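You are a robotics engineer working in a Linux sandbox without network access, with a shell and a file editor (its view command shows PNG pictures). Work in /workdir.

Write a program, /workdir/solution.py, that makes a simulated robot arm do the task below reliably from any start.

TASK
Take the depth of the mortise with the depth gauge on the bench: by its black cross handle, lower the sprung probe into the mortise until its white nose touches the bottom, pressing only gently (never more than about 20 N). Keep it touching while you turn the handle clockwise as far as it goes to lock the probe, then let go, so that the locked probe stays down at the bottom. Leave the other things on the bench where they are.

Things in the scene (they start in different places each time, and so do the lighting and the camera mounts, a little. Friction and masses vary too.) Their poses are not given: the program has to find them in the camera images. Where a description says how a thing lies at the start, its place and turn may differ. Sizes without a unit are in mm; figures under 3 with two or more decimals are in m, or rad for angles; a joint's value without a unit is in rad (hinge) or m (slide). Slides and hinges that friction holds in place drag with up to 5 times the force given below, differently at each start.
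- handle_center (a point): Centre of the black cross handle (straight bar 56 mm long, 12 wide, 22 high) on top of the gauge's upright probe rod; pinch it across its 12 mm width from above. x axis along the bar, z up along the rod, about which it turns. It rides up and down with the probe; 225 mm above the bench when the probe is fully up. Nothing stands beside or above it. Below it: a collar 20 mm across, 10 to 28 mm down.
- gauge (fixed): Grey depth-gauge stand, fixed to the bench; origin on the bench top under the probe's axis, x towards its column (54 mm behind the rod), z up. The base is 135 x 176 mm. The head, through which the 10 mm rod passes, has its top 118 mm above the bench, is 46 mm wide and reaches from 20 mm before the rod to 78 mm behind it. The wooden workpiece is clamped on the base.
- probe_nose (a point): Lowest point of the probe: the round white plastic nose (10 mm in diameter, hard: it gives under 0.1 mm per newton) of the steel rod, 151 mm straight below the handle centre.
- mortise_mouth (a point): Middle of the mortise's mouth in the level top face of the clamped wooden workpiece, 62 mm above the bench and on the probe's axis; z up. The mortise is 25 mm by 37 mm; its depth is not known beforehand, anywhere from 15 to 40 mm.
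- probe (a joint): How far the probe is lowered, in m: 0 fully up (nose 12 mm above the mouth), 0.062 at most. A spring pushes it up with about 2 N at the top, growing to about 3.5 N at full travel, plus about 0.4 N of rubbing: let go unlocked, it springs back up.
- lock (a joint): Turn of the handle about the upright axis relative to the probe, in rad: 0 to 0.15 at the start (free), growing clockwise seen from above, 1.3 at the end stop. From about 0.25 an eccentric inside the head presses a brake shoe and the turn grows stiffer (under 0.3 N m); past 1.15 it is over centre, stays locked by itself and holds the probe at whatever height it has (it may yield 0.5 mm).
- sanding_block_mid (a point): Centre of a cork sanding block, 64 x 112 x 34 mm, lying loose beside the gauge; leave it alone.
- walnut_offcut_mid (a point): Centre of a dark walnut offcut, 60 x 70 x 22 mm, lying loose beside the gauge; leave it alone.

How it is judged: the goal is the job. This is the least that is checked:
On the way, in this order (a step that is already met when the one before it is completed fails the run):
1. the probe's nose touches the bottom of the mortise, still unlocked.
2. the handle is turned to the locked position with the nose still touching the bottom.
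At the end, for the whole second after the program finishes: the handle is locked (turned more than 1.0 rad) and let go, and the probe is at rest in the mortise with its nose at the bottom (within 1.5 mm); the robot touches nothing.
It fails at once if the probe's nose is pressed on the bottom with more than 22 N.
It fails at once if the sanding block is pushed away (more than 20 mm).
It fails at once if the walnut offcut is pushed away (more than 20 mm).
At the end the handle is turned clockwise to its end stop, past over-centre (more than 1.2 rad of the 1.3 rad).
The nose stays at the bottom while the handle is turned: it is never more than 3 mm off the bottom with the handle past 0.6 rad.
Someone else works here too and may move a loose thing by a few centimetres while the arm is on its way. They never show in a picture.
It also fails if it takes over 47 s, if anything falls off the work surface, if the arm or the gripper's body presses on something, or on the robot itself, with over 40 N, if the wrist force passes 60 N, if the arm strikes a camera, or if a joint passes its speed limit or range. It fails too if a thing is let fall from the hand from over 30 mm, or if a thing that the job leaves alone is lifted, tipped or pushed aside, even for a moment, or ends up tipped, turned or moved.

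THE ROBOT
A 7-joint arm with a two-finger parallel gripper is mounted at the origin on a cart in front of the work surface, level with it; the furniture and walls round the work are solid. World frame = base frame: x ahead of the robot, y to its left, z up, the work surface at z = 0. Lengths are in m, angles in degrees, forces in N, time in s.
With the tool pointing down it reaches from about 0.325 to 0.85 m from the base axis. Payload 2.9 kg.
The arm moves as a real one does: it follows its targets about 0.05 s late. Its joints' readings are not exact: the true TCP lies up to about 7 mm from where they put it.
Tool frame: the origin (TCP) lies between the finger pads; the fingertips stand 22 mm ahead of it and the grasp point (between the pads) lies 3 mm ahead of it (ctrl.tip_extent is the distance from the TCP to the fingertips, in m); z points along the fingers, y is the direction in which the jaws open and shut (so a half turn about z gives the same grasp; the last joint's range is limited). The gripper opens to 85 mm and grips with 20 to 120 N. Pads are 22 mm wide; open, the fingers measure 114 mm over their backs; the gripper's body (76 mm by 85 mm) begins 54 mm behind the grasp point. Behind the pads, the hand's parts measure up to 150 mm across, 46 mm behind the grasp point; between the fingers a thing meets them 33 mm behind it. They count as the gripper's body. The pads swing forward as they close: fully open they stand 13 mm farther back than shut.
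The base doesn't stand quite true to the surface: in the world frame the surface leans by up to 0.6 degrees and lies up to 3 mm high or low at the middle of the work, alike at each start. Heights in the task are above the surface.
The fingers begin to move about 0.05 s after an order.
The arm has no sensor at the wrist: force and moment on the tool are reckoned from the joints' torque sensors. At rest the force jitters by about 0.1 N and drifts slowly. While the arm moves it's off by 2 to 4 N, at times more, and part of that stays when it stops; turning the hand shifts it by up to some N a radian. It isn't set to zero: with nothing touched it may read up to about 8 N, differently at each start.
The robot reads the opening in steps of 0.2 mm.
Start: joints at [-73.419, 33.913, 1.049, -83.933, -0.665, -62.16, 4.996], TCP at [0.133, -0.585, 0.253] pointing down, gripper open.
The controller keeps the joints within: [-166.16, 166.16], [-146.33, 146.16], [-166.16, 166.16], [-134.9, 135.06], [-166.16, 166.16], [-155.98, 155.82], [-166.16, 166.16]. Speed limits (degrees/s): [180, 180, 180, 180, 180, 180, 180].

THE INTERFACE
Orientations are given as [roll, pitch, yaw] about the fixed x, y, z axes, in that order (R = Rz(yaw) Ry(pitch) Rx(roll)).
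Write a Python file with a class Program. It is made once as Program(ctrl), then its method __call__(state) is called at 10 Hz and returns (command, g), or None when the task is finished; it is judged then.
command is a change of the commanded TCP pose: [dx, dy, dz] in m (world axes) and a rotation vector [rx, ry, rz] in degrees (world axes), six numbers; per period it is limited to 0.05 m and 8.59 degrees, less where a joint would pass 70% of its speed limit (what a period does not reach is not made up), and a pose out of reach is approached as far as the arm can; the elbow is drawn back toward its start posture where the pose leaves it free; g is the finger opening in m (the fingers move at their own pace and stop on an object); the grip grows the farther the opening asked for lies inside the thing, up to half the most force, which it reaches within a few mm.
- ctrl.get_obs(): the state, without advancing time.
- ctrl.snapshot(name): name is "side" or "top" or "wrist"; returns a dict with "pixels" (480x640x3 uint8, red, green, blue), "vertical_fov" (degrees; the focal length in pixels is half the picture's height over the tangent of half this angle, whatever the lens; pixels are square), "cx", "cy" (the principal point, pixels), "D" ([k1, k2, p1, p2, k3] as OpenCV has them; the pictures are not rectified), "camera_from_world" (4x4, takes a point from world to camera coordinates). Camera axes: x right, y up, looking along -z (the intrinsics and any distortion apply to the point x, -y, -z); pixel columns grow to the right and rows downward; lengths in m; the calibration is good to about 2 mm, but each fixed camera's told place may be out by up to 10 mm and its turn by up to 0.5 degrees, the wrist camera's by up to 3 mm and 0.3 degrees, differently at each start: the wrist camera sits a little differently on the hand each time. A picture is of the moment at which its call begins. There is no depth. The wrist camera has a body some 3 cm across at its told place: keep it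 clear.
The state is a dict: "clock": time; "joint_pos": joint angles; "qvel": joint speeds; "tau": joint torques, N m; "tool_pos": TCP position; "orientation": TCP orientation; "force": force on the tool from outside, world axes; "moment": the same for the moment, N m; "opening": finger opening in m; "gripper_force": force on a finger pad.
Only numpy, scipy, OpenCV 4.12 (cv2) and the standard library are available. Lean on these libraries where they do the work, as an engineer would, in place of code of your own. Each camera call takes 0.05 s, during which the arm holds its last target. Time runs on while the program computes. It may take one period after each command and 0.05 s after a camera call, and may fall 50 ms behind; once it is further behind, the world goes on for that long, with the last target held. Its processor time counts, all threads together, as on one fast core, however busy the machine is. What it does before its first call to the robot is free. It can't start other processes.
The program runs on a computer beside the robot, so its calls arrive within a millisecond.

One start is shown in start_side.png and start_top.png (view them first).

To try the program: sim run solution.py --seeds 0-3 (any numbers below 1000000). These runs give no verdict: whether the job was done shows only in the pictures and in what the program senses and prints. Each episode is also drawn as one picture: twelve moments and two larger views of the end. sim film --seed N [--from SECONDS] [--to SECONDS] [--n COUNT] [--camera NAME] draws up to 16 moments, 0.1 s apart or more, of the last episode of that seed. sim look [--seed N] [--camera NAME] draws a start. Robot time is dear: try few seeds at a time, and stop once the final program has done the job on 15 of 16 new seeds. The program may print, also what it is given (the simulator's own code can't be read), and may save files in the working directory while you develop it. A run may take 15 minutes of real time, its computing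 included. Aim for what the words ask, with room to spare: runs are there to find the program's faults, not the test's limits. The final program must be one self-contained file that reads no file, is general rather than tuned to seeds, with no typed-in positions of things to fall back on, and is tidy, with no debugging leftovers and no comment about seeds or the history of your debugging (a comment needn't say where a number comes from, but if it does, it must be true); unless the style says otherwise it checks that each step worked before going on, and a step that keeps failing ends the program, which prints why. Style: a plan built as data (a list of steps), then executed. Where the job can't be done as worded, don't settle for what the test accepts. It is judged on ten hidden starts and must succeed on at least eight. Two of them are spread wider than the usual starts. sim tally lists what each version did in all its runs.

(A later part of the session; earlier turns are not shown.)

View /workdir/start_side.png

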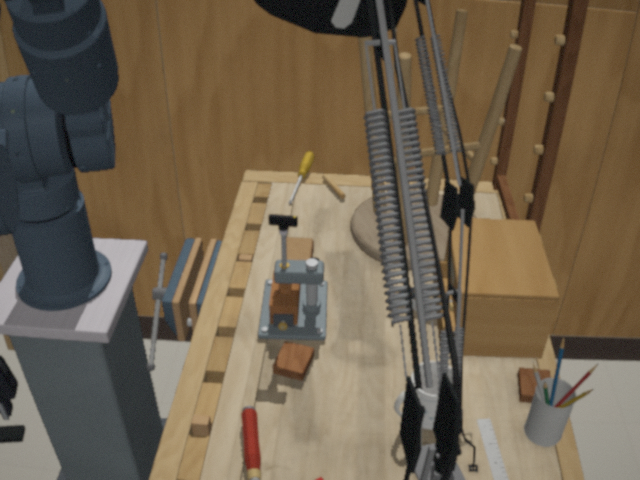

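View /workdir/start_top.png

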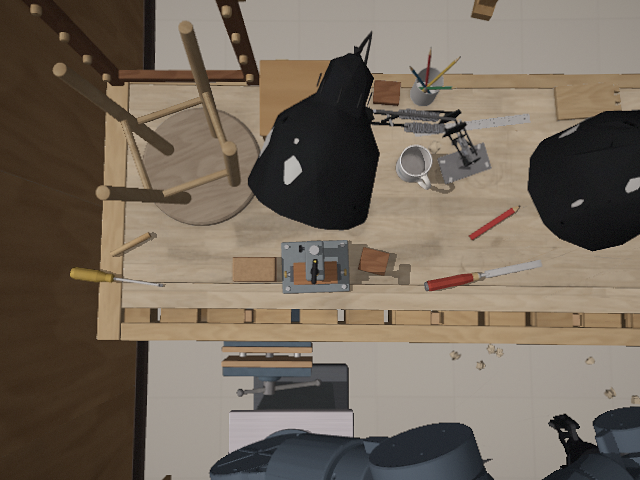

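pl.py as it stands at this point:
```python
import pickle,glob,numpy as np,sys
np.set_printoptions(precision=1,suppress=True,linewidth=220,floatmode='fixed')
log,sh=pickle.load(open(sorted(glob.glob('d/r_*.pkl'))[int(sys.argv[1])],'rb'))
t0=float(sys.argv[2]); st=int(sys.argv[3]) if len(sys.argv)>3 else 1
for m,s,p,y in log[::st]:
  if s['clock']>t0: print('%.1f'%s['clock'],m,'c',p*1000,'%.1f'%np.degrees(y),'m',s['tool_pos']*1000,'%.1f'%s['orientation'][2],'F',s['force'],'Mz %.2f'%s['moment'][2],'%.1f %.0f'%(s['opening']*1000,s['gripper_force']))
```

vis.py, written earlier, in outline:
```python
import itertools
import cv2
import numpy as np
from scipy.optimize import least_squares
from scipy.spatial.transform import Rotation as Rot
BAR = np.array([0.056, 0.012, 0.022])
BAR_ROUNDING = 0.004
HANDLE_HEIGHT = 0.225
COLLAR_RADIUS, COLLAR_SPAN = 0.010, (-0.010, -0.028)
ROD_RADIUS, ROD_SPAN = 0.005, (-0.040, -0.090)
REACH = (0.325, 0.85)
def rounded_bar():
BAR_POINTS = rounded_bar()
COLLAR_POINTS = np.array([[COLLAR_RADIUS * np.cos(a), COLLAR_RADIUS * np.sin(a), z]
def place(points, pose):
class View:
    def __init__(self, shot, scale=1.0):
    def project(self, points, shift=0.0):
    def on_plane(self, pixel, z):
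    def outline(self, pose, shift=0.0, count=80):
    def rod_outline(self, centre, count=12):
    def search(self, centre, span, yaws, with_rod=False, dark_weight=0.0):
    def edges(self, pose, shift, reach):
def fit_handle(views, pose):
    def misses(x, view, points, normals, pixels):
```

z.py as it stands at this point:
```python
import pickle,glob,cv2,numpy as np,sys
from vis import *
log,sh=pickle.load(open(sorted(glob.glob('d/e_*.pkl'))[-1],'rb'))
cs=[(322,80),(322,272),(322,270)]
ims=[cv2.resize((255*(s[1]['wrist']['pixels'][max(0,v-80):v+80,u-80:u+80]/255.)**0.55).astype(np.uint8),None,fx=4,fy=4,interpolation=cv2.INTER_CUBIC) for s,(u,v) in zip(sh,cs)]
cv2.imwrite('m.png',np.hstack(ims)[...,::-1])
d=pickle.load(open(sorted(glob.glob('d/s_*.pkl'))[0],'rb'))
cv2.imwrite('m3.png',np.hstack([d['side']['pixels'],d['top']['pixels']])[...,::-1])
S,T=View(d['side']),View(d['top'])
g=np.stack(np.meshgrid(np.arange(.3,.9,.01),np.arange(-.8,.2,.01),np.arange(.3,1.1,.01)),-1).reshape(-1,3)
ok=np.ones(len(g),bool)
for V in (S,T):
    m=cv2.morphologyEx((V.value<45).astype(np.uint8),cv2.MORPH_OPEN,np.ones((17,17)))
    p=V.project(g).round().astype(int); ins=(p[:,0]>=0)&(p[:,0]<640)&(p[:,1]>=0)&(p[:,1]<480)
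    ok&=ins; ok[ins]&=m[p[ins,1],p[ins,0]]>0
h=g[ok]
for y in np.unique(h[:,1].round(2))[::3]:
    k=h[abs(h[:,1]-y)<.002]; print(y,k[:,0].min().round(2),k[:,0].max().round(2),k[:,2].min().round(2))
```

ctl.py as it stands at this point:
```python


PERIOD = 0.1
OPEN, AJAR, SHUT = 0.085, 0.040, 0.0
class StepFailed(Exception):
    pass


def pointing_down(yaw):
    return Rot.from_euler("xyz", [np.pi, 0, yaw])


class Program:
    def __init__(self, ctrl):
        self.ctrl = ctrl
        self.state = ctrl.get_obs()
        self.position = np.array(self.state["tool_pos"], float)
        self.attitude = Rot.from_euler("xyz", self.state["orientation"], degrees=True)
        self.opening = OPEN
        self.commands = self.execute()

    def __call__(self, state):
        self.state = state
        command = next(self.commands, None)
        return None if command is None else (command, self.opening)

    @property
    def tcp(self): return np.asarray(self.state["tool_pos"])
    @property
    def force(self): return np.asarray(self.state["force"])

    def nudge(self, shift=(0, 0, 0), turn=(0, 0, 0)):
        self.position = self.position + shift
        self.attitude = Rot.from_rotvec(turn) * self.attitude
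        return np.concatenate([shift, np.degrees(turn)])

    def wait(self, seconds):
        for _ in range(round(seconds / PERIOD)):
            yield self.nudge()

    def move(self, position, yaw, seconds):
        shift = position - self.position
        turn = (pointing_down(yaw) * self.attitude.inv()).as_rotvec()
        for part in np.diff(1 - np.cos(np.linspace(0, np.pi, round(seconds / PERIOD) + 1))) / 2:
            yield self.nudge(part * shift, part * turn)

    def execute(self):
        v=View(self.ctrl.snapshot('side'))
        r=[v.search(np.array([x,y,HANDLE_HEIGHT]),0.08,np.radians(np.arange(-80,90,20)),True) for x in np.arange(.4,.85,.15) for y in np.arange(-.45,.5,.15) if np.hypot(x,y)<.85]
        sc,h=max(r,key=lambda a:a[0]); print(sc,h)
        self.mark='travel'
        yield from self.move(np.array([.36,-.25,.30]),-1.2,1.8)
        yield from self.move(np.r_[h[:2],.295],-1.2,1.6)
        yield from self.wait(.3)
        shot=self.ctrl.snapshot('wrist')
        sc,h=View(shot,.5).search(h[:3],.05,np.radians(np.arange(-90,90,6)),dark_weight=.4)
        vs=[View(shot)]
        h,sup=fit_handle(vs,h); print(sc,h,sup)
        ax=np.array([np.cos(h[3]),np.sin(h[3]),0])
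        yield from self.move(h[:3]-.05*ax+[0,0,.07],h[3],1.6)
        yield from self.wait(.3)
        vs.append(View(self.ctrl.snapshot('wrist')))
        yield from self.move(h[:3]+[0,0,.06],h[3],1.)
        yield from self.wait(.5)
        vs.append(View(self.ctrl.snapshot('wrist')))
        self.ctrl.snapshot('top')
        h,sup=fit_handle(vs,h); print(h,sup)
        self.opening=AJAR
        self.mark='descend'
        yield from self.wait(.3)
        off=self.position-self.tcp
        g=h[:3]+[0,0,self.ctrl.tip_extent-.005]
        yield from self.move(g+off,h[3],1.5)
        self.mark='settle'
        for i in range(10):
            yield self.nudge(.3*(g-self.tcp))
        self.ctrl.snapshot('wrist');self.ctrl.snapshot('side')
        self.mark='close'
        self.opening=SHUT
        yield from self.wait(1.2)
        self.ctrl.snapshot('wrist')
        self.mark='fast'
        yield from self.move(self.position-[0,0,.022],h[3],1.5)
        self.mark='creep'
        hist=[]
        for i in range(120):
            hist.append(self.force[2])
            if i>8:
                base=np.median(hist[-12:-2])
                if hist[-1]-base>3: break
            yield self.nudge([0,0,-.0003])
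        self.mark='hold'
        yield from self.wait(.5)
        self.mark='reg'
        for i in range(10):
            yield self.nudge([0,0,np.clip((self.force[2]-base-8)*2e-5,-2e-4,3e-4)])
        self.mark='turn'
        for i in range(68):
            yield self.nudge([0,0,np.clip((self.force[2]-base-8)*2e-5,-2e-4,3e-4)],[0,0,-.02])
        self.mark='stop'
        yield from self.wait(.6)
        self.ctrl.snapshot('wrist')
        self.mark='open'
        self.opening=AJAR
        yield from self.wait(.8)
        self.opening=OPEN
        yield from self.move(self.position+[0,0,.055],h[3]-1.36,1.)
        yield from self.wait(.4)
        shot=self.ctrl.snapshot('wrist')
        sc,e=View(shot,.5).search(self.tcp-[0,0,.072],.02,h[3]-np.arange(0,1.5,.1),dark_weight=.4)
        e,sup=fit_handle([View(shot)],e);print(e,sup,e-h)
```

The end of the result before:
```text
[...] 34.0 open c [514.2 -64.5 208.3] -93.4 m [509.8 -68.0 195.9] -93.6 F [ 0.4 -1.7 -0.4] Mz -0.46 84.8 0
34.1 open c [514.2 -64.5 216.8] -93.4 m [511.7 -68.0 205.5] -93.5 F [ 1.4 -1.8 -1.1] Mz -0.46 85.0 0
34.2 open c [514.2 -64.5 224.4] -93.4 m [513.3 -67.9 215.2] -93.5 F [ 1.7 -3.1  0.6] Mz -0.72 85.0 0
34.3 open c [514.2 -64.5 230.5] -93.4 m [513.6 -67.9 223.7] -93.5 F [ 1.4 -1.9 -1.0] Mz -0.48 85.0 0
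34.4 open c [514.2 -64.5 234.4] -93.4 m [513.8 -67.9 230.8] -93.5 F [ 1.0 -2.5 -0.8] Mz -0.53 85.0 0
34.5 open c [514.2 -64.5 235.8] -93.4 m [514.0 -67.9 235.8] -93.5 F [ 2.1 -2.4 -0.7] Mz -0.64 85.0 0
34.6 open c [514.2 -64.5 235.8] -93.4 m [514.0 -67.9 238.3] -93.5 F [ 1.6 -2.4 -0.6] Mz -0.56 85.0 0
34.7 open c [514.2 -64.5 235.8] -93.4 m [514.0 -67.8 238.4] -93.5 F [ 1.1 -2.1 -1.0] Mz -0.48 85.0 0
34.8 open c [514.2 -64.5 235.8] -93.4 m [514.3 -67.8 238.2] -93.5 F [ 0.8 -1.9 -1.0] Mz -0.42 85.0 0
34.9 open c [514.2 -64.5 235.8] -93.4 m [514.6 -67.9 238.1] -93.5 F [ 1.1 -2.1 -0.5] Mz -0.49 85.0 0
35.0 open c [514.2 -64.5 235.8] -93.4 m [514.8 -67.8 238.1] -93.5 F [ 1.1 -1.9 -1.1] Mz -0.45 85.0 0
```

```bash
cd /workdir; python3 - <<'E'
s=open('ctl.py').read()
a=s.index("        self.mark='settle'"); b=s.index("        self.mark='open'")
s=s[:a]+'''        self.mark='close'
        self.opening=.014
        yield from self.wait(.5)
        for i in range(20):
            if self.state['gripper_force']>6: break
            self.opening-=.0002
            print(self.opening,self.state['opening'],self.state['gripper_force'])
            yield self.nudge()
        yield from self.wait(.3)
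        self.ctrl.snapshot('wrist');self.ctrl.snapshot('side')
        self.mark='fast'
        yield from self.move(self.position-[0,0,.040],h[3],2.5)
        self.mark='creep'
        hist=[]
        for i in range(60):
            hist.append(self.force[2])
            if i>8:
                base=np.median(hist[-12:-2])
                if hist[-1]-base>2.5: break
            yield self.nudge([0,0,-.0003])
        self.mark='push'
        for i in range(8):
            yield self.nudge([0,0,-.0002*(self.force[2]-base<13)])
        self.ctrl.snapshot('wrist')
        self.mark='turn'
        for i in range(46):
            yield self.nudge([0,0,np.clip((self.force[2]-base-8)*2e-5,-.5e-4,3e-4)],[0,0,-.03])
        self.mark='stop'
        yield from self.wait(.6)
        self.ctrl.snapshot('wrist')
'''+s[b:]
s=s.replace("tip_extent-.005","tip_extent-.002")
open('ctl2.py','w').write(s)
E
cat vis.py ctl2.py wrap.py > dev.py; sim run dev.py --seeds 5; python3 pl.py -1 9.3
```

```text
seed 5: ran (27.93 s, 0.53 s of it while the program computed)
  peaks (forces smoothed over 0.04 s; joint_speed as a share of its limit): {'wrist_N': 44.14, 'joint_speed': 0.28}
  printed:
    0.8252739906311035 [ 0.5119 -0.0609  0.225  -0.3491]
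    0.8270681500434875 [ 0.514  -0.0688  0.2156 -0.2689] 0.9705882352941176
    [ 0.5148 -0.0679  0.2163 -0.2711] 0.9649122807017544
    0.0138 0.013968 0.0
    0.0136 0.013774 0.0
    0.013399999999999999 0.01358 0.0
    0.013199999999999998 0.013386 0.06509807892143726
    0.012999999999999998 0.013192 0.0
    0.012799999999999997 0.012998 0.0
    0.012599999999999997 0.012804 0.0
    0.012399999999999996 0.01261 0.0
    0.012199999999999996 0.012416 0.0
    0.011999999999999995 0.012222 0.03889394458383322
    0.011799999999999995 0.012028 1.0615589283406734
    0.011599999999999994 0.011834 4.633658677339554
    [ 0.5138 -0.0738  0.1738 -1.4845] 0.8620689655172413 [-0.001  -0.0059 -0.0425 -1.2133]
seed 5 drawn, picture: /workdir/pics/film_15_5.png
1 run
9.4 descend c [514.7 -64.7 235.5] -15.5 m [514.4 -68.3 241.2] -15.6 F [-1.8 -5.0  0.5] Mz 0.66 40.0 0
9.5 descend c [514.7 -64.5 234.1] -15.5 m [514.4 -68.1 238.7] -15.6 F [-1.8 -5.2  0.0] Mz 0.67 40.0 0
9.6 descend c [514.7 -64.5 233.7] -15.5 m [514.4 -67.9 236.9] -15.6 F [-1.9 -4.9 -0.0] Mz 0.66 40.0 0
9.7 close c [514.7 -64.5 233.7] -15.5 m [514.4 -67.8 236.1] -15.6 F [-1.1 -4.7  0.2] Mz 0.52 40.0 0
9.8 close c [514.7 -64.5 233.7] -15.5 m [514.2 -67.8 235.9] -15.6 F [-0.8 -4.6  0.2] Mz 0.46 34.1 0
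9.9 close c [514.7 -64.5 233.7] -15.5 m [513.9 -67.8 235.9] -15.6 F [-1.2 -4.4  0.1] Mz 0.51 19.2 0
10.0 close c [514.7 -64.5 233.7] -15.5 m [513.6 -67.8 235.7] -15.6 F [-0.8 -4.6 -0.2] Mz 0.44 14.0 0
10.1 close c [514.7 -64.5 233.7] -15.5 m [513.3 -67.8 235.5] -15.6 F [-0.6 -4.9 -0.6] Mz 0.43 14.0 0
10.2 close c [514.7 -64.5 233.7] -15.5 m [513.1 -67.8 235.3] -15.6 F [-0.4 -4.7 -0.7] Mz 0.41 14.0 0
10.3 close c [514.7 -64.5 233.7] -15.5 m [512.8 -67.8 235.1] -15.6 F [-0.3 -4.9 -0.9] Mz 0.38 13.8 0
10.4 close c [514.7 -64.5 233.7] -15.5 m [512.5 -67.8 234.9] -15.6 F [-0.2 -4.9 -0.7] Mz 0.36 13.6 0
10.5 close c [514.7 -64.5 233.7] -15.5 m [512.3 -67.8 234.8] -15.6 F [-0.3 -4.1 -0.7] Mz 0.35 13.4 0
10.6 close c [514.7 -64.5 233.7] -15.5 m [512.8 -67.7 235.0] -15.6 F [-0.4 -5.0 -1.2] Mz 0.41 13.2 0
10.7 close c [514.7 -64.5 233.7] -15.5 m [514.0 -67.9 235.7] -15.6 F [-1.2 -4.7 -0.5] Mz 0.53 13.0 0
10.8 close c [514.7 -64.5 233.7] -15.5 m [514.4 -67.9 235.8] -15.6 F [-1.1 -5.1  0.0] Mz 0.56 12.8 0
10.9 close c [514.7 -64.5 233.7] -15.5 m [514.5 -67.9 235.9] -15.6 F [-1.3 -5.0  0.3] Mz 0.56 12.6 0
11.0 close c [514.7 -64.5 233.7] -15.5 m [514.7 -67.9 236.0] -15.6 F [-1.3 -4.8  0.1] Mz 0.57 12.4 0
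11.1 close c [514.7 -64.5 233.7] -15.5 m [514.8 -67.9 236.0] -15.6 F [-1.1 -4.8  0.0] Mz 0.54 12.2 0
11.2 close c [514.7 -64.5 233.7] -15.5 m [514.9 -67.8 236.0] -15.6 F [-1.2 -4.8 -0.3] Mz 0.56 12.0 1
11.3 close c [514.7 -64.5 233.7] -15.5 m [514.9 -67.8 236.0] -15.6 F [-1.4 -4.8  0.1] Mz 0.58 11.8 5
11.4 close c [514.7 -64.5 233.7] -15.5 m [514.9 -67.8 236.1] -15.6 F [-1.5 -4.5  0.2] Mz 0.55 11.8 9
11.5 close c [514.7 -64.5 233.7] -15.5 m [514.9 -67.8 236.1] -15.6 F [-1.7 -4.4  0.2] Mz 0.55 11.8 9
11.6 close c [514.7 -64.5 233.7] -15.5 m [514.9 -67.8 236.1] -15.6 F [-1.8 -4.3  0.2] Mz 0.54 11.8 9
11.7 fast c [514.7 -64.5 233.5] -15.5 m [514.9 -67.9 236.1] -15.6 F [-2.1 -4.2  0.6] Mz 0.54 11.8 9
11.9 fast c [514.7 -64.5 233.1] -15.5 m [514.9 -67.9 236.1] -15.6 F [-2.7 -4.2  1.4] Mz 0.60 11.8 9
12.0 fast c [514.7 -64.5 232.3] -15.5 m [514.9 -68.0 235.9] -15.6 F [-2.4 -2.1  2.7] Mz 0.58 11.8 9
12.1 fast c [514.7 -64.5 231.2] -15.5 m [514.9 -67.9 235.5] -15.6 F [-0.8 -3.6  2.2] Mz 0.54 11.8 9
12.2 fast c [514.7 -64.5 229.9] -15.5 m [514.8 -67.8 234.8] -15.6 F [ 0.3 -4.5  2.1] Mz 0.56 11.8 9
12.3 fast c [514.7 -64.5 228.3] -15.5 m [514.8 -67.8 234.0] -15.6 F [ 1.4 -5.4  2.2] Mz 0.66 11.8 9
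12.4 fast c [514.7 -64.5 226.4] -15.5 m [514.8 -67.8 232.8] -15.6 F [-0.1 -4.8  2.5] Mz 0.57 11.8 9
12.5 fast c [514.7 -64.5 224.4] -15.5 m [515.1 -67.9 231.1] -15.6 F [-5.3 -3.5  2.0] Mz 0.57 11.8 9
12.6 fast c [514.7 -64.5 222.2] -15.5 m [515.1 -67.9 228.9] -15.6 F [-6.6 -4.3  3.4] Mz 0.77 11.8 9
12.7 fast c [514.7 -64.5 219.9] -15.5 m [515.0 -67.8 226.2] -15.6 F [-5.4 -4.9  2.9] Mz 0.72 11.8 9
12.8 fast c [514.7 -64.5 217.4] -15.5 m [514.9 -67.8 223.8] -15.6 F [-5.8 -3.5  4.0] Mz 0.81 11.8 9
12.9 fast c [514.7 -64.5 214.9] -15.5 m [514.9 -67.8 221.3] -15.6 F [-4.5 -3.6  3.0] Mz 0.61 11.8 9
13.0 fast c [514.7 -64.5 212.4] -15.5 m [514.9 -67.8 218.7] -15.6 F [-3.7 -3.8  3.2] Mz 0.56 11.8 9
13.1 fast c [514.7 -64.5 209.9] -15.5 m [514.8 -67.8 216.1] -15.6 F [-3.5 -3.7  2.5] Mz 0.61 11.8 9
13.2 fast c [514.7 -64.5 207.5] -15.5 m [514.8 -67.8 213.6] -15.6 F [-3.4 -4.3  2.3] Mz 0.66 11.8 9
13.3 fast c [514.7 -64.5 205.2] -15.5 m [514.8 -67.8 211.1] -15.6 F [-2.6 -4.8  2.4] Mz 0.58 11.8 9
13.4 fast c [514.7 -64.5 203.0] -15.5 m [514.7 -67.8 208.7] -15.6 F [-2.7 -4.3  2.2] Mz 0.59 11.8 9
13.5 fast c [514.7 -64.5 200.9] -15.5 m [514.7 -67.8 206.4] -15.6 F [-2.8 -4.2  2.0] Mz 0.67 11.8 9
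13.6 fast c [514.7 -64.5 199.1] -15.5 m [514.7 -67.8 204.3] -15.6 F [-2.7 -3.4  2.7] Mz 0.64 11.8 9
13.7 fast c [514.7 -64.5 197.5] -15.5 m [514.7 -67.8 202.3] -15.6 F [-2.4 -4.1  3.0] Mz 0.65 11.8 9
13.8 fast c [514.7 -64.5 196.2] -15.5 m [514.6 -67.8 200.6] -15.6 F [-1.4 -3.3  2.6] Mz 0.42 11.8 9
13.9 fast c [514.7 -64.5 195.1] -15.5 m [514.6 -67.8 199.1] -15.6 F [-1.5 -3.8  3.3] Mz 0.52 11.8 9
14.0 fast c [514.7 -64.5 194.3] -15.5 m [514.6 -67.8 197.9] -15.6 F [-1.9 -3.6  4.3] Mz 0.63 11.8 9
14.1 fast c [514.7 -64.5 193.8] -15.5 m [514.6 -67.8 197.0] -15.6 F [-1.7 -3.9  3.7] Mz 0.64 11.8 9
14.2 fast c [514.7 -64.5 193.7] -15.5 m [514.6 -67.8 196.4] -15.6 F [-1.8 -3.1  3.6] Mz 0.62 11.8 9
14.3 creep c [514.7 -64.5 193.4] -15.5 m [514.6 -67.8 196.1] -15.6 F [-1.4 -3.0  3.2] Mz 0.57 11.8 9
14.4 creep c [514.7 -64.5 193.1] -15.5 m [514.6 -67.8 196.0] -15.6 F [-1.7 -2.8  3.2] Mz 0.62 11.8 9
14.5 creep c [514.7 -64.5 192.8] -15.5 m [514.6 -67.8 195.8] -15.6 F [-1.9 -2.9  3.2] Mz 0.64 11.8 9
14.6 creep c [514.7 -64.5 192.5] -15.5 m [514.6 -67.8 195.4] -15.6 F [-2.5 -2.5  3.0] Mz 0.68 11.8 9
14.7 creep c [514.7 -64.5 192.2] -15.5 m [514.6 -67.8 195.1] -15.6 F [-2.7 -2.6  3.0] Mz 0.68 11.8 9
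14.8 creep c [514.7 -64.5 191.9] -15.5 m [514.6 -67.8 194.8] -15.6 F [-3.2 -2.9  3.4] Mz 0.78 11.8 9
14.9 creep c [514.7 -64.5 191.6] -15.5 m [514.5 -67.8 194.4] -15.6 F [-1.5 -2.3  4.1] Mz 0.67 11.8 9
15.0 creep c [514.7 -64.5 191.3] -15.5 m [514.5 -67.8 194.0] -15.6 F [-1.9 -2.7  4.2] Mz 0.83 11.8 9
15.1 creep c [514.7 -64.5 191.0] -15.5 m [514.5 -67.8 193.8] -15.6 F [-1.7 -2.4  4.2] Mz 0.81 11.8 9
15.2 creep c [514.7 -64.5 190.7] -15.5 m [514.5 -67.8 193.5] -15.6 F [-2.2 -2.3  3.9] Mz 0.85 11.8 9
15.3 creep c [514.7 -64.5 190.4] -15.5 m [514.5 -67.8 193.2] -15.6 F [-2.4 -2.1  3.9] Mz 0.88 11.8 9
15.4 creep c [514.7 -64.5 190.1] -15.5 m [514.5 -67.8 193.0] -15.6 F [-2.3 -2.2  3.4] Mz 0.81 11.8 9
15.5 creep c [514.7 -64.5 189.8] -15.5 m [514.5 -67.8 192.7] -15.6 F [-2.5 -1.9  3.4] Mz 0.80 11.8 9
15.6 creep c [514.7 -64.5 189.5] -15.5 m [514.6 -67.8 192.4] -15.6 F [-2.6 -1.9  3.1] Mz 0.73 11.8 9
15.7 creep c [514.7 -64.5 189.2] -15.5 m [514.5 -67.8 192.0] -15.6 F [-1.4 -2.3  3.4] Mz 0.80 11.8 9
15.8 creep c [514.7 -64.5 188.9] -15.5 m [514.5 -67.8 191.6] -15.6 F [-0.9 -2.2  3.4] Mz 0.73 11.8 9
15.9 creep c [514.7 -64.5 188.6] -15.5 m [514.5 -67.8 191.4] -15.6 F [-1.0 -1.8  3.7] Mz 0.75 11.8 9
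16.0 creep c [514.7 -64.5 188.3] -15.5 m [514.5 -67.8 191.1] -15.6 F [-1.3 -2.0  3.6] Mz 0.79 11.8 9
16.1 creep c [514.7 -64.5 188.0] -15.5 m [514.5 -67.8 190.8] -15.6 F [-1.5 -1.9  3.5] Mz 0.81 11.8 9
16.2 creep c [514.7 -64.5 187.7] -15.5 m [514.5 -67.8 190.6] -15.6 F [-1.7 -2.2  3.1] Mz 0.78 11.8 9
16.3 creep c [514.7 -64.5 187.4] -15.5 m [514.5 -67.8 190.3] -15.6 F [-1.8 -1.8  3.1] Mz 0.71 11.8 9
16.4 creep c [514.7 -64.5 187.1] -15.5 m [514.5 -67.8 190.0] -15.6 F [-2.0 -2.1  2.9] Mz 0.72 11.8 9
16.5 creep c [514.7 -64.5 186.8] -15.5 m [514.4 -67.8 189.5] -15.6 F [ 0.5 -2.8  3.3] Mz 0.60 11.8 9
16.6 creep c [514.7 -64.5 186.5] -15.5 m [514.4 -67.8 189.3] -15.6 F [ 0.8 -2.3  3.4] Mz 0.51 11.8 9
16.7 creep c [514.7 -64.5 186.2] -15.5 m [514.4 -67.8 189.0] -15.6 F [ 0.5 -1.9  3.7] Mz 0.53 11.8 9
16.8 creep c [514.7 -64.5 185.9] -15.5 m [514.5 -67.8 188.7] -15.6 F [-0.1 -2.5  3.9] Mz 0.65 11.8 9
16.9 creep c [514.7 -64.5 185.6] -15.5 m [514.5 -67.8 188.5] -15.6 F [-0.9 -2.4  4.3] Mz 0.75 11.8 9
17.0 creep c [514.7 -64.5 185.3] -15.5 m [514.5 -67.8 188.2] -15.6 F [-1.1 -2.2  4.3] Mz 0.70 11.8 9
17.1 creep c [514.7 -64.5 185.0] -15.5 m [514.5 -67.8 187.9] -15.6 F [-2.1 -2.3  4.2] Mz 0.81 11.8 9
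17.2 creep c [514.7 -64.5 184.7] -15.5 m [514.4 -67.8 187.5] -15.6 F [-0.1 -1.9  4.3] Mz 0.69 11.8 9
17.3 creep c [514.7 -64.5 184.4] -15.5 m [514.4 -67.8 187.1] -15.6 F [ 0.1 -1.6  3.8] Mz 0.64 11.8 9
17.4 creep c [514.7 -64.5 184.1] -15.5 m [514.4 -67.8 186.9] -15.6 F [-0.1 -1.3  3.6] Mz 0.64 11.8 9
17.5 creep c [514.7 -64.5 183.8] -15.5 m [514.4 -67.8 186.6] -15.6 F [-0.6 -1.4  3.1] Mz 0.69 11.8 9
17.6 creep c [514.7 -64.5 183.5] -15.5 m [514.5 -67.8 186.4] -15.6 F [-0.7 -1.3  3.1] Mz 0.67 11.8 9
17.7 creep c [514.7 -64.5 183.2] -15.5 m [514.5 -67.8 186.1] -15.6 F [-1.3 -1.1  2.8] Mz 0.69 11.8 9
17.8 creep c [514.7 -64.5 182.9] -15.5 m [514.5 -67.8 185.8] -15.6 F [-1.6 -1.4  2.7] Mz 0.68 11.8 9
17.9 creep c [514.7 -64.5 182.6] -15.5 m [514.4 -67.8 185.3] -15.6 F [ 0.3 -1.8  2.5] Mz 0.61 11.8 9
18.0 creep c [514.7 -64.5 182.3] -15.5 m [514.4 -67.8 185.0] -15.6 F [ 0.7 -1.2  2.3] Mz 0.53 11.8 9
18.1 creep c [514.7 -64.5 182.0] -15.5 m [514.4 -67.8 184.8] -15.6 F [ 0.4 -1.9  2.3] Mz 0.62 11.8 9
18.2 creep c [514.7 -64.5 181.7] -15.5 m [514.4 -67.8 184.5] -15.6 F [-0.4 -1.7  3.3] Mz 0.69 11.8 9
18.3 push c [514.7 -64.5 181.5] -15.5 m [514.5 -67.8 184.4] -15.6 F [-1.3 -1.3  5.9] Mz 0.73 11.8 10
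18.4 push c [514.7 -64.5 181.3] -15.5 m [514.5 -67.9 184.3] -15.6 F [-1.9 -0.8  7.9] Mz 0.70 11.8 10
18.5 push c [514.7 -64.5 181.1] -15.5 m [514.5 -67.9 184.3] -15.6 F [-2.2 -0.6  9.2] Mz 0.66 11.8 10
18.6 push c [514.7 -64.5 180.9] -15.5 m [514.5 -67.9 184.2] -15.6 F [-2.7 -0.2 11.0] Mz 0.65 11.8 10
18.7 push c [514.7 -64.5 180.7] -15.5 m [514.5 -67.9 184.2] -15.6 F [-3.5 -0.0 12.8] Mz 0.72 11.8 11
18.8 push c [514.7 -64.5 180.5] -15.5 m [514.6 -67.9 184.2] -15.6 F [-3.8  0.1 14.4] Mz 0.70 11.8 11
18.9 push c [514.7 -64.5 180.5] -15.5 m [514.6 -67.9 184.1] -15.6 F [-4.2  0.4 16.3] Mz 0.68 11.8 11
19.0 push c [514.7 -64.5 180.5] -15.5 m [514.6 -67.9 184.1] -15.6 F [-4.4  0.6 17.5] Mz 0.70 11.8 11
19.1 turn c [514.7 -64.5 180.6] -17.3 m [514.6 -67.9 184.1] -15.6 F [-4.4  0.4 17.1] Mz 0.71 11.8 11
19.2 turn c [514.7 -64.5 180.7] -19.0 m [514.5 -67.9 184.1] -16.3 F [-2.1  0.5 15.5] Mz 0.68 11.8 11
19.3 turn c [514.7 -64.5 180.9] -20.7 m [514.3 -68.0 184.0] -17.9 F [ 3.0  0.8 23.5] Mz 0.49 11.8 12
19.4 turn c [514.7 -64.5 181.2] -22.4 m [513.8 -67.9 183.4] -19.6 F [ 8.4 -0.7 21.5] Mz 0.43 11.8 12
19.5 turn c [514.7 -64.5 181.3] -24.1 m [513.7 -67.8 183.3] -21.3 F [ 9.2 -1.6 20.1] Mz 0.41 11.8 12
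19.6 turn c [514.7 -64.5 181.5] -25.8 m [513.8 -67.9 183.4] -23.1 F [ 8.0  0.6 19.3] Mz 0.23 11.8 12
19.7 turn c [514.7 -64.5 181.7] -27.6 m [513.8 -67.9 183.4] -24.8 F [ 6.9  0.7 20.7] Mz 0.20 11.8 12
19.8 turn c [514.7 -64.5 181.9] -29.3 m [513.8 -67.9 183.4] -26.5 F [ 4.3  0.5 19.2] Mz 0.50 11.8 12
19.9 turn c [514.7 -64.5 182.0] -31.0 m [513.9 -67.9 183.4] -28.2 F [ 3.4  0.3 19.3] Mz 0.45 11.8 12
20.0 turn c [514.7 -64.5 182.2] -32.7 m [513.9 -68.0 183.4] -30.0 F [ 2.5  0.8 19.0] Mz 0.37 11.8 12
20.1 turn c [514.7 -64.5 182.4] -34.4 m [513.9 -68.0 183.4] -31.7 F [ 1.6  2.8 19.4] Mz 0.28 11.8 12
20.2 turn c [514.7 -64.5 182.5] -36.2 m [513.9 -68.0 183.4] -33.4 F [-0.2  2.2 19.2] Mz 0.38 11.8 12
20.3 turn c [514.7 -64.5 182.7] -37.9 m [513.9 -68.0 183.4] -35.1 F [-2.0  2.6 19.4] Mz 0.48 11.8 12
20.4 turn c [514.7 -64.5 182.8] -39.6 m [513.8 -68.0 183.5] -36.8 F [-0.8  1.8 17.7] Mz 0.28 11.8 12
20.5 turn c [514.7 -64.5 182.9] -41.3 m [513.8 -68.0 183.5] -38.6 F [ 0.7  1.7 15.4] Mz 0.10 11.8 12
20.6 turn c [514.7 -64.5 183.0] -43.0 m [513.7 -68.0 183.5] -40.3 F [ 0.1  1.6 15.1] Mz 0.21 11.8 12
20.7 turn c [514.7 -64.5 183.1] -44.8 m [513.7 -68.0 183.5] -42.0 F [-0.1  1.1 15.4] Mz 0.18 11.8 12
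20.8 turn c [514.7 -64.5 183.2] -46.5 m [513.6 -68.0 183.6] -43.7 F [-0.3  2.0 14.6] Mz 0.23 11.8 12
20.9 turn c [514.7 -64.5 183.2] -48.2 m [513.6 -67.9 183.6] -45.4 F [ 0.3  2.1 14.1] Mz 0.15 11.8 12
21.0 turn c [514.7 -64.5 183.3] -49.9 m [513.5 -68.0 183.6] -47.2 F [ 0.6  2.1 14.5] Mz 0.05 11.8 12
21.1 turn c [514.7 -64.5 183.4] -51.6 m [513.5 -67.9 183.6] -48.9 F [ 1.4  2.0 13.5] Mz -0.12 11.8 12
21.2 turn c [514.7 -64.5 183.4] -53.3 m [513.4 -68.0 183.6] -50.6 F [ 2.1  1.5 13.8] Mz -0.30 11.8 12
21.3 turn c [514.7 -64.5 183.4] -55.1 m [513.4 -68.0 183.6] -52.3 F [ 1.2  2.8 12.5] Mz -0.07 11.8 11
21.4 turn c [514.7 -64.5 183.5] -56.8 m [513.3 -67.9 183.7] -54.0 F [ 1.0  3.0 12.7] Mz -0.07 11.8 12
21.5 turn c [514.7 -64.5 183.5] -58.5 m [513.3 -68.0 183.7] -55.8 F [ 1.2  2.1 12.2] Mz -0.17 11.8 12
21.6 turn c [514.7 -64.5 183.5] -60.2 m [513.3 -67.9 183.7] -57.5 F [ 1.3  2.6 12.7] Mz -0.18 11.8 12
21.7 turn c [514.7 -64.5 183.6] -61.9 m [513.3 -67.9 183.7] -59.2 F [ 0.3  3.2 12.3] Mz 0.00 11.8 12
21.8 turn c [514.7 -64.5 183.6] -63.7 m [513.3 -67.8 183.7] -60.9 F [ 1.1  3.7 12.0] Mz -0.08 11.8 12
21.9 turn c [514.7 -64.5 183.6] -65.4 m [513.2 -67.8 183.7] -62.6 F [ 0.9  3.9 12.3] Mz -0.05 11.8 12
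22.0 turn c [514.7 -64.5 183.6] -67.1 m [513.2 -67.9 183.7] -64.3 F [ 1.1  2.2 12.3] Mz -0.33 11.8 11
22.1 turn c [514.7 -64.5 183.7] -68.8 m [513.1 -68.0 183.7] -66.1 F [ 0.2  3.6 12.2] Mz 0.02 11.8 11
22.2 turn c [514.7 -64.5 183.7] -70.5 m [513.2 -67.9 183.7] -67.8 F [ 1.3  4.2 10.7] Mz -0.13 11.8 11
22.3 turn c [514.7 -64.5 183.7] -72.3 m [513.2 -67.8 183.7] -69.5 F [ 1.3  3.7 12.6] Mz -0.22 11.8 12
22.4 turn c [514.7 -64.5 183.7] -74.0 m [513.1 -68.0 183.7] -71.2 F [ 1.7  2.9 13.0] Mz -0.43 11.8 11
22.5 turn c [514.7 -64.5 183.7] -75.7 m [513.1 -67.9 183.8] -73.0 F [ 0.0  3.8 11.5] Mz -0.07 11.8 11
22.6 turn c [514.7 -64.5 183.7] -77.4 m [513.1 -68.0 183.8] -74.7 F [ 1.2  3.7 11.1] Mz -0.26 11.8 11
22.7 turn c [514.7 -64.5 183.8] -79.1 m [513.1 -68.0 183.8] -76.4 F [ 1.5  3.5 11.7] Mz -0.30 11.8 11
22.8 turn c [514.7 -64.5 183.7] -80.9 m [513.1 -67.9 183.8] -78.1 F [ 1.3  2.8 10.1] Mz -0.35 11.8 11
22.9 turn c [514.7 -64.5 183.7] -82.6 m [513.1 -67.9 183.8] -79.8 F [ 1.3  2.3 11.5] Mz -0.46 11.8 11
23.0 turn c [514.7 -64.5 183.8] -84.3 m [513.1 -67.9 183.8] -81.6 F [ 2.0  3.5 11.9] Mz -0.45 11.8 11
23.1 turn c [514.7 -64.5 183.8] -86.0 m [513.1 -68.0 183.8] -83.3 F [ 1.3  3.3 10.9] Mz -0.45 11.8 11
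23.2 turn c [514.7 -64.5 183.8] -87.7 m [513.1 -68.0 183.8] -85.0 F [ 2.0  3.1 12.3] Mz -0.52 11.8 11
23.3 turn c [514.7 -64.5 183.8] -89.4 m [513.1 -68.0 183.8] -86.7 F [ 1.8  2.9 12.3] Mz -0.46 11.8 11
23.4 turn c [514.7 -64.5 183.8] -91.2 m [513.1 -68.0 183.8] -88.2 F [ 2.1  3.0 11.5] Mz -0.10 11.8 17
23.5 turn c [514.7 -64.5 183.8] -92.9 m [513.2 -68.0 183.9] -89.7 F [ 1.6  2.6 11.2] Mz 0.23 11.8 28
23.6 turn c [514.7 -64.5 183.8] -94.6 m [513.2 -68.0 183.9] -91.2 F [ 1.2  2.6 11.3] Mz 0.65 11.8 41
23.7 stop c [514.7 -64.5 183.8] -94.6 m [513.2 -68.0 183.9] -92.7 F [ 0.8  2.0 12.5] Mz 0.99 11.8 54
23.8 stop c [514.7 -64.5 183.8] -94.6 m [513.2 -68.0 184.0] -93.5 F [ 2.2  1.3 12.0] Mz 0.90 11.8 61
23.9 stop c [514.7 -64.5 183.8] -94.6 m [513.2 -68.0 183.9] -93.7 F [ 1.4  0.6 13.1] Mz 1.07 11.8 63
24.0 stop c [514.7 -64.5 183.8] -94.6 m [513.3 -67.8 183.9] -93.6 F [-2.9 -4.2 20.2] Mz 1.03 11.8 63
24.1 stop c [514.7 -64.5 183.8] -94.6 m [513.5 -67.7 183.7] -93.6 F [-7.7 -3.5 28.9] Mz 1.08 11.8 64
24.2 stop c [514.7 -64.5 183.8] -94.6 m [513.6 -67.9 183.5] -93.6 F [-11.3  -3.1  37.9] Mz 0.94 11.8 65
24.3 open c [514.7 -64.5 183.8] -94.6 m [513.7 -68.0 183.4] -93.6 F [-13.4  -1.0  40.8] Mz 0.95 11.8 65
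24.5 open c [514.7 -64.5 183.8] -94.6 m [513.6 -67.8 182.1] -94.7 F [ 1.8 -3.5 -0.5] Mz -0.58 17.8 0
24.6 open c [514.7 -64.5 183.8] -94.6 m [512.5 -66.0 180.2] -94.7 F [ 1.0 -2.3 -1.7] Mz -0.63 32.6 0
24.7 open c [514.7 -64.5 183.8] -94.6 m [513.3 -66.8 181.1] -94.6 F [ 1.6 -2.9 -1.1] Mz -0.71 40.0 0
24.8 open c [514.7 -64.5 183.8] -94.6 m [514.7 -67.3 183.8] -94.6 F [ 1.8 -1.8 -1.3] Mz -0.51 40.0 0
24.9 open c [514.7 -64.5 183.8] -94.6 m [515.2 -67.8 185.4] -94.7 F [ 2.0 -2.9 -1.7] Mz -0.69 40.0 0
25.0 open c [514.7 -64.5 183.8] -94.6 m [515.3 -68.0 186.0] -94.7 F [ 1.6 -2.6 -1.8] Mz -0.63 40.0 0
25.1 open c [514.7 -64.5 183.8] -94.6 m [515.2 -68.1 186.1] -94.7 F [ 2.0 -2.6 -1.8] Mz -0.68 40.0 0
25.2 open c [514.7 -64.5 185.2] -94.6 m [515.0 -68.1 186.1] -94.7 F [ 2.3 -2.7 -1.6] Mz -0.71 40.0 0
25.3 open c [514.7 -64.5 189.1] -94.5 m [514.6 -68.0 186.4] -94.7 F [ 1.6 -2.8 -1.6] Mz -0.66 46.0 0
25.4 open c [514.7 -64.5 195.2] -94.4 m [513.6 -67.9 188.5] -94.6 F [ 1.7 -2.3 -1.6] Mz -0.56 60.5 0
25.5 open c [514.7 -64.5 202.8] -94.2 m [511.9 -67.9 192.9] -94.5 F [ 2.0 -1.9 -1.2] Mz -0.52 74.5 0
25.6 open c [514.7 -64.5 211.3] -94.0 m [509.2 -67.8 199.2] -94.4 F [ 0.8 -1.8 -0.9] Mz -0.48 84.8 0
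25.7 open c [514.7 -64.5 219.8] -93.9 m [510.7 -67.8 208.3] -94.2 F [ 1.8 -1.1 -0.8] Mz -0.37 85.0 0
25.8 open c [514.7 -64.5 227.5] -93.7 m [512.9 -67.9 218.2] -94.0 F [ 0.9 -3.2 -0.9] Mz -0.62 85.0 0
25.9 open c [514.7 -64.5 233.6] -93.6 m [513.6 -67.9 226.8] -93.8 F [ 1.3 -2.6 -0.8] Mz -0.59 85.0 0
26.0 open c [514.7 -64.5 237.5] -93.5 m [514.0 -67.9 233.8] -93.7 F [ 2.4 -2.4 -1.4] Mz -0.67 85.0 0
26.1 open c [514.7 -64.5 238.8] -93.5 m [514.3 -67.9 238.8] -93.6 F [ 1.2 -2.0 -0.3] Mz -0.49 85.0 0
26.2 open c [514.7 -64.5 238.8] -93.5 m [514.4 -67.9 241.4] -93.5 F [ 1.6 -2.8 -0.1] Mz -0.66 85.0 0
26.3 open c [514.7 -64.5 238.8] -93.5 m [514.5 -67.8 241.5] -93.5 F [ 1.5 -2.6 -1.1] Mz -0.60 85.0 0
26.4 open c [514.7 -64.5 238.8] -93.5 m [514.8 -67.8 241.3] -93.5 F [ 2.0 -2.3 -0.7] Mz -0.61 85.0 0
26.5 open c [514.7 -64.5 238.8] -93.5 m [515.2 -67.9 241.1] -93.5 F [ 1.7 -2.3 -0.8] Mz -0.58 85.0 0
26.6 open c [514.7 -64.5 238.8] -93.5 m [515.7 -67.9 241.8] -93.5 F [ 1.8 -2.2 -0.6] Mz -0.58 85.0 0
```

```bash
cd /workdir; cat > z.py <<'E'
import pickle,glob,cv2,numpy as np,sys
from vis import *
log,sh=pickle.load(open(sorted(glob.glob('d/r_*.pkl'))[-1],'rb'))
print([(n,round(o['clock'],1)) for n,o,d in sh])
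w=[d for n,o,d in sh if n=='wrist']
g=lambda im:cv2.resize((255*(im/255.)**0.55).astype(np.uint8),(640,640),interpolation=cv2.INTER_CUBIC)
ims=[g(w[3]['pixels'][240:480,200:440]),g(w[-2]['pixels'][240:480,200:440]),g(w[-1]['pixels'][160:400,200:440])]
v=View(w[-1]); e,s=fit_handle([v],np.array([.5138,-.0738,.1738,-1.4845]))
for p in v.project(place(v.outline(e)[0],e)): cv2.circle(ims[2],tuple(((p+.5-[200,160])*640/240).astype(int)),2,(255,0,0),-1)
print(fit_handle([v],np.array([.514,-.068,.165,-1.53])))
cv2.imwrite('m.png',np.hstack(ims)[...,::-1])
E
python3 z.py
```

View /workdir/m.png

```text
[('side', 0.0), ('wrist', 4.2), ('wrist', 6.2), ('wrist', 7.8), ('top', 7.8), ('wrist', 11.7), ('side', 11.7), ('wrist', 19.1), ('wrist', 24.3), ('wrist', 26.6)]
(array([ 0.51322479, -0.06796255,  0.16286612, -1.52106127]), np.float64(1.0))
```

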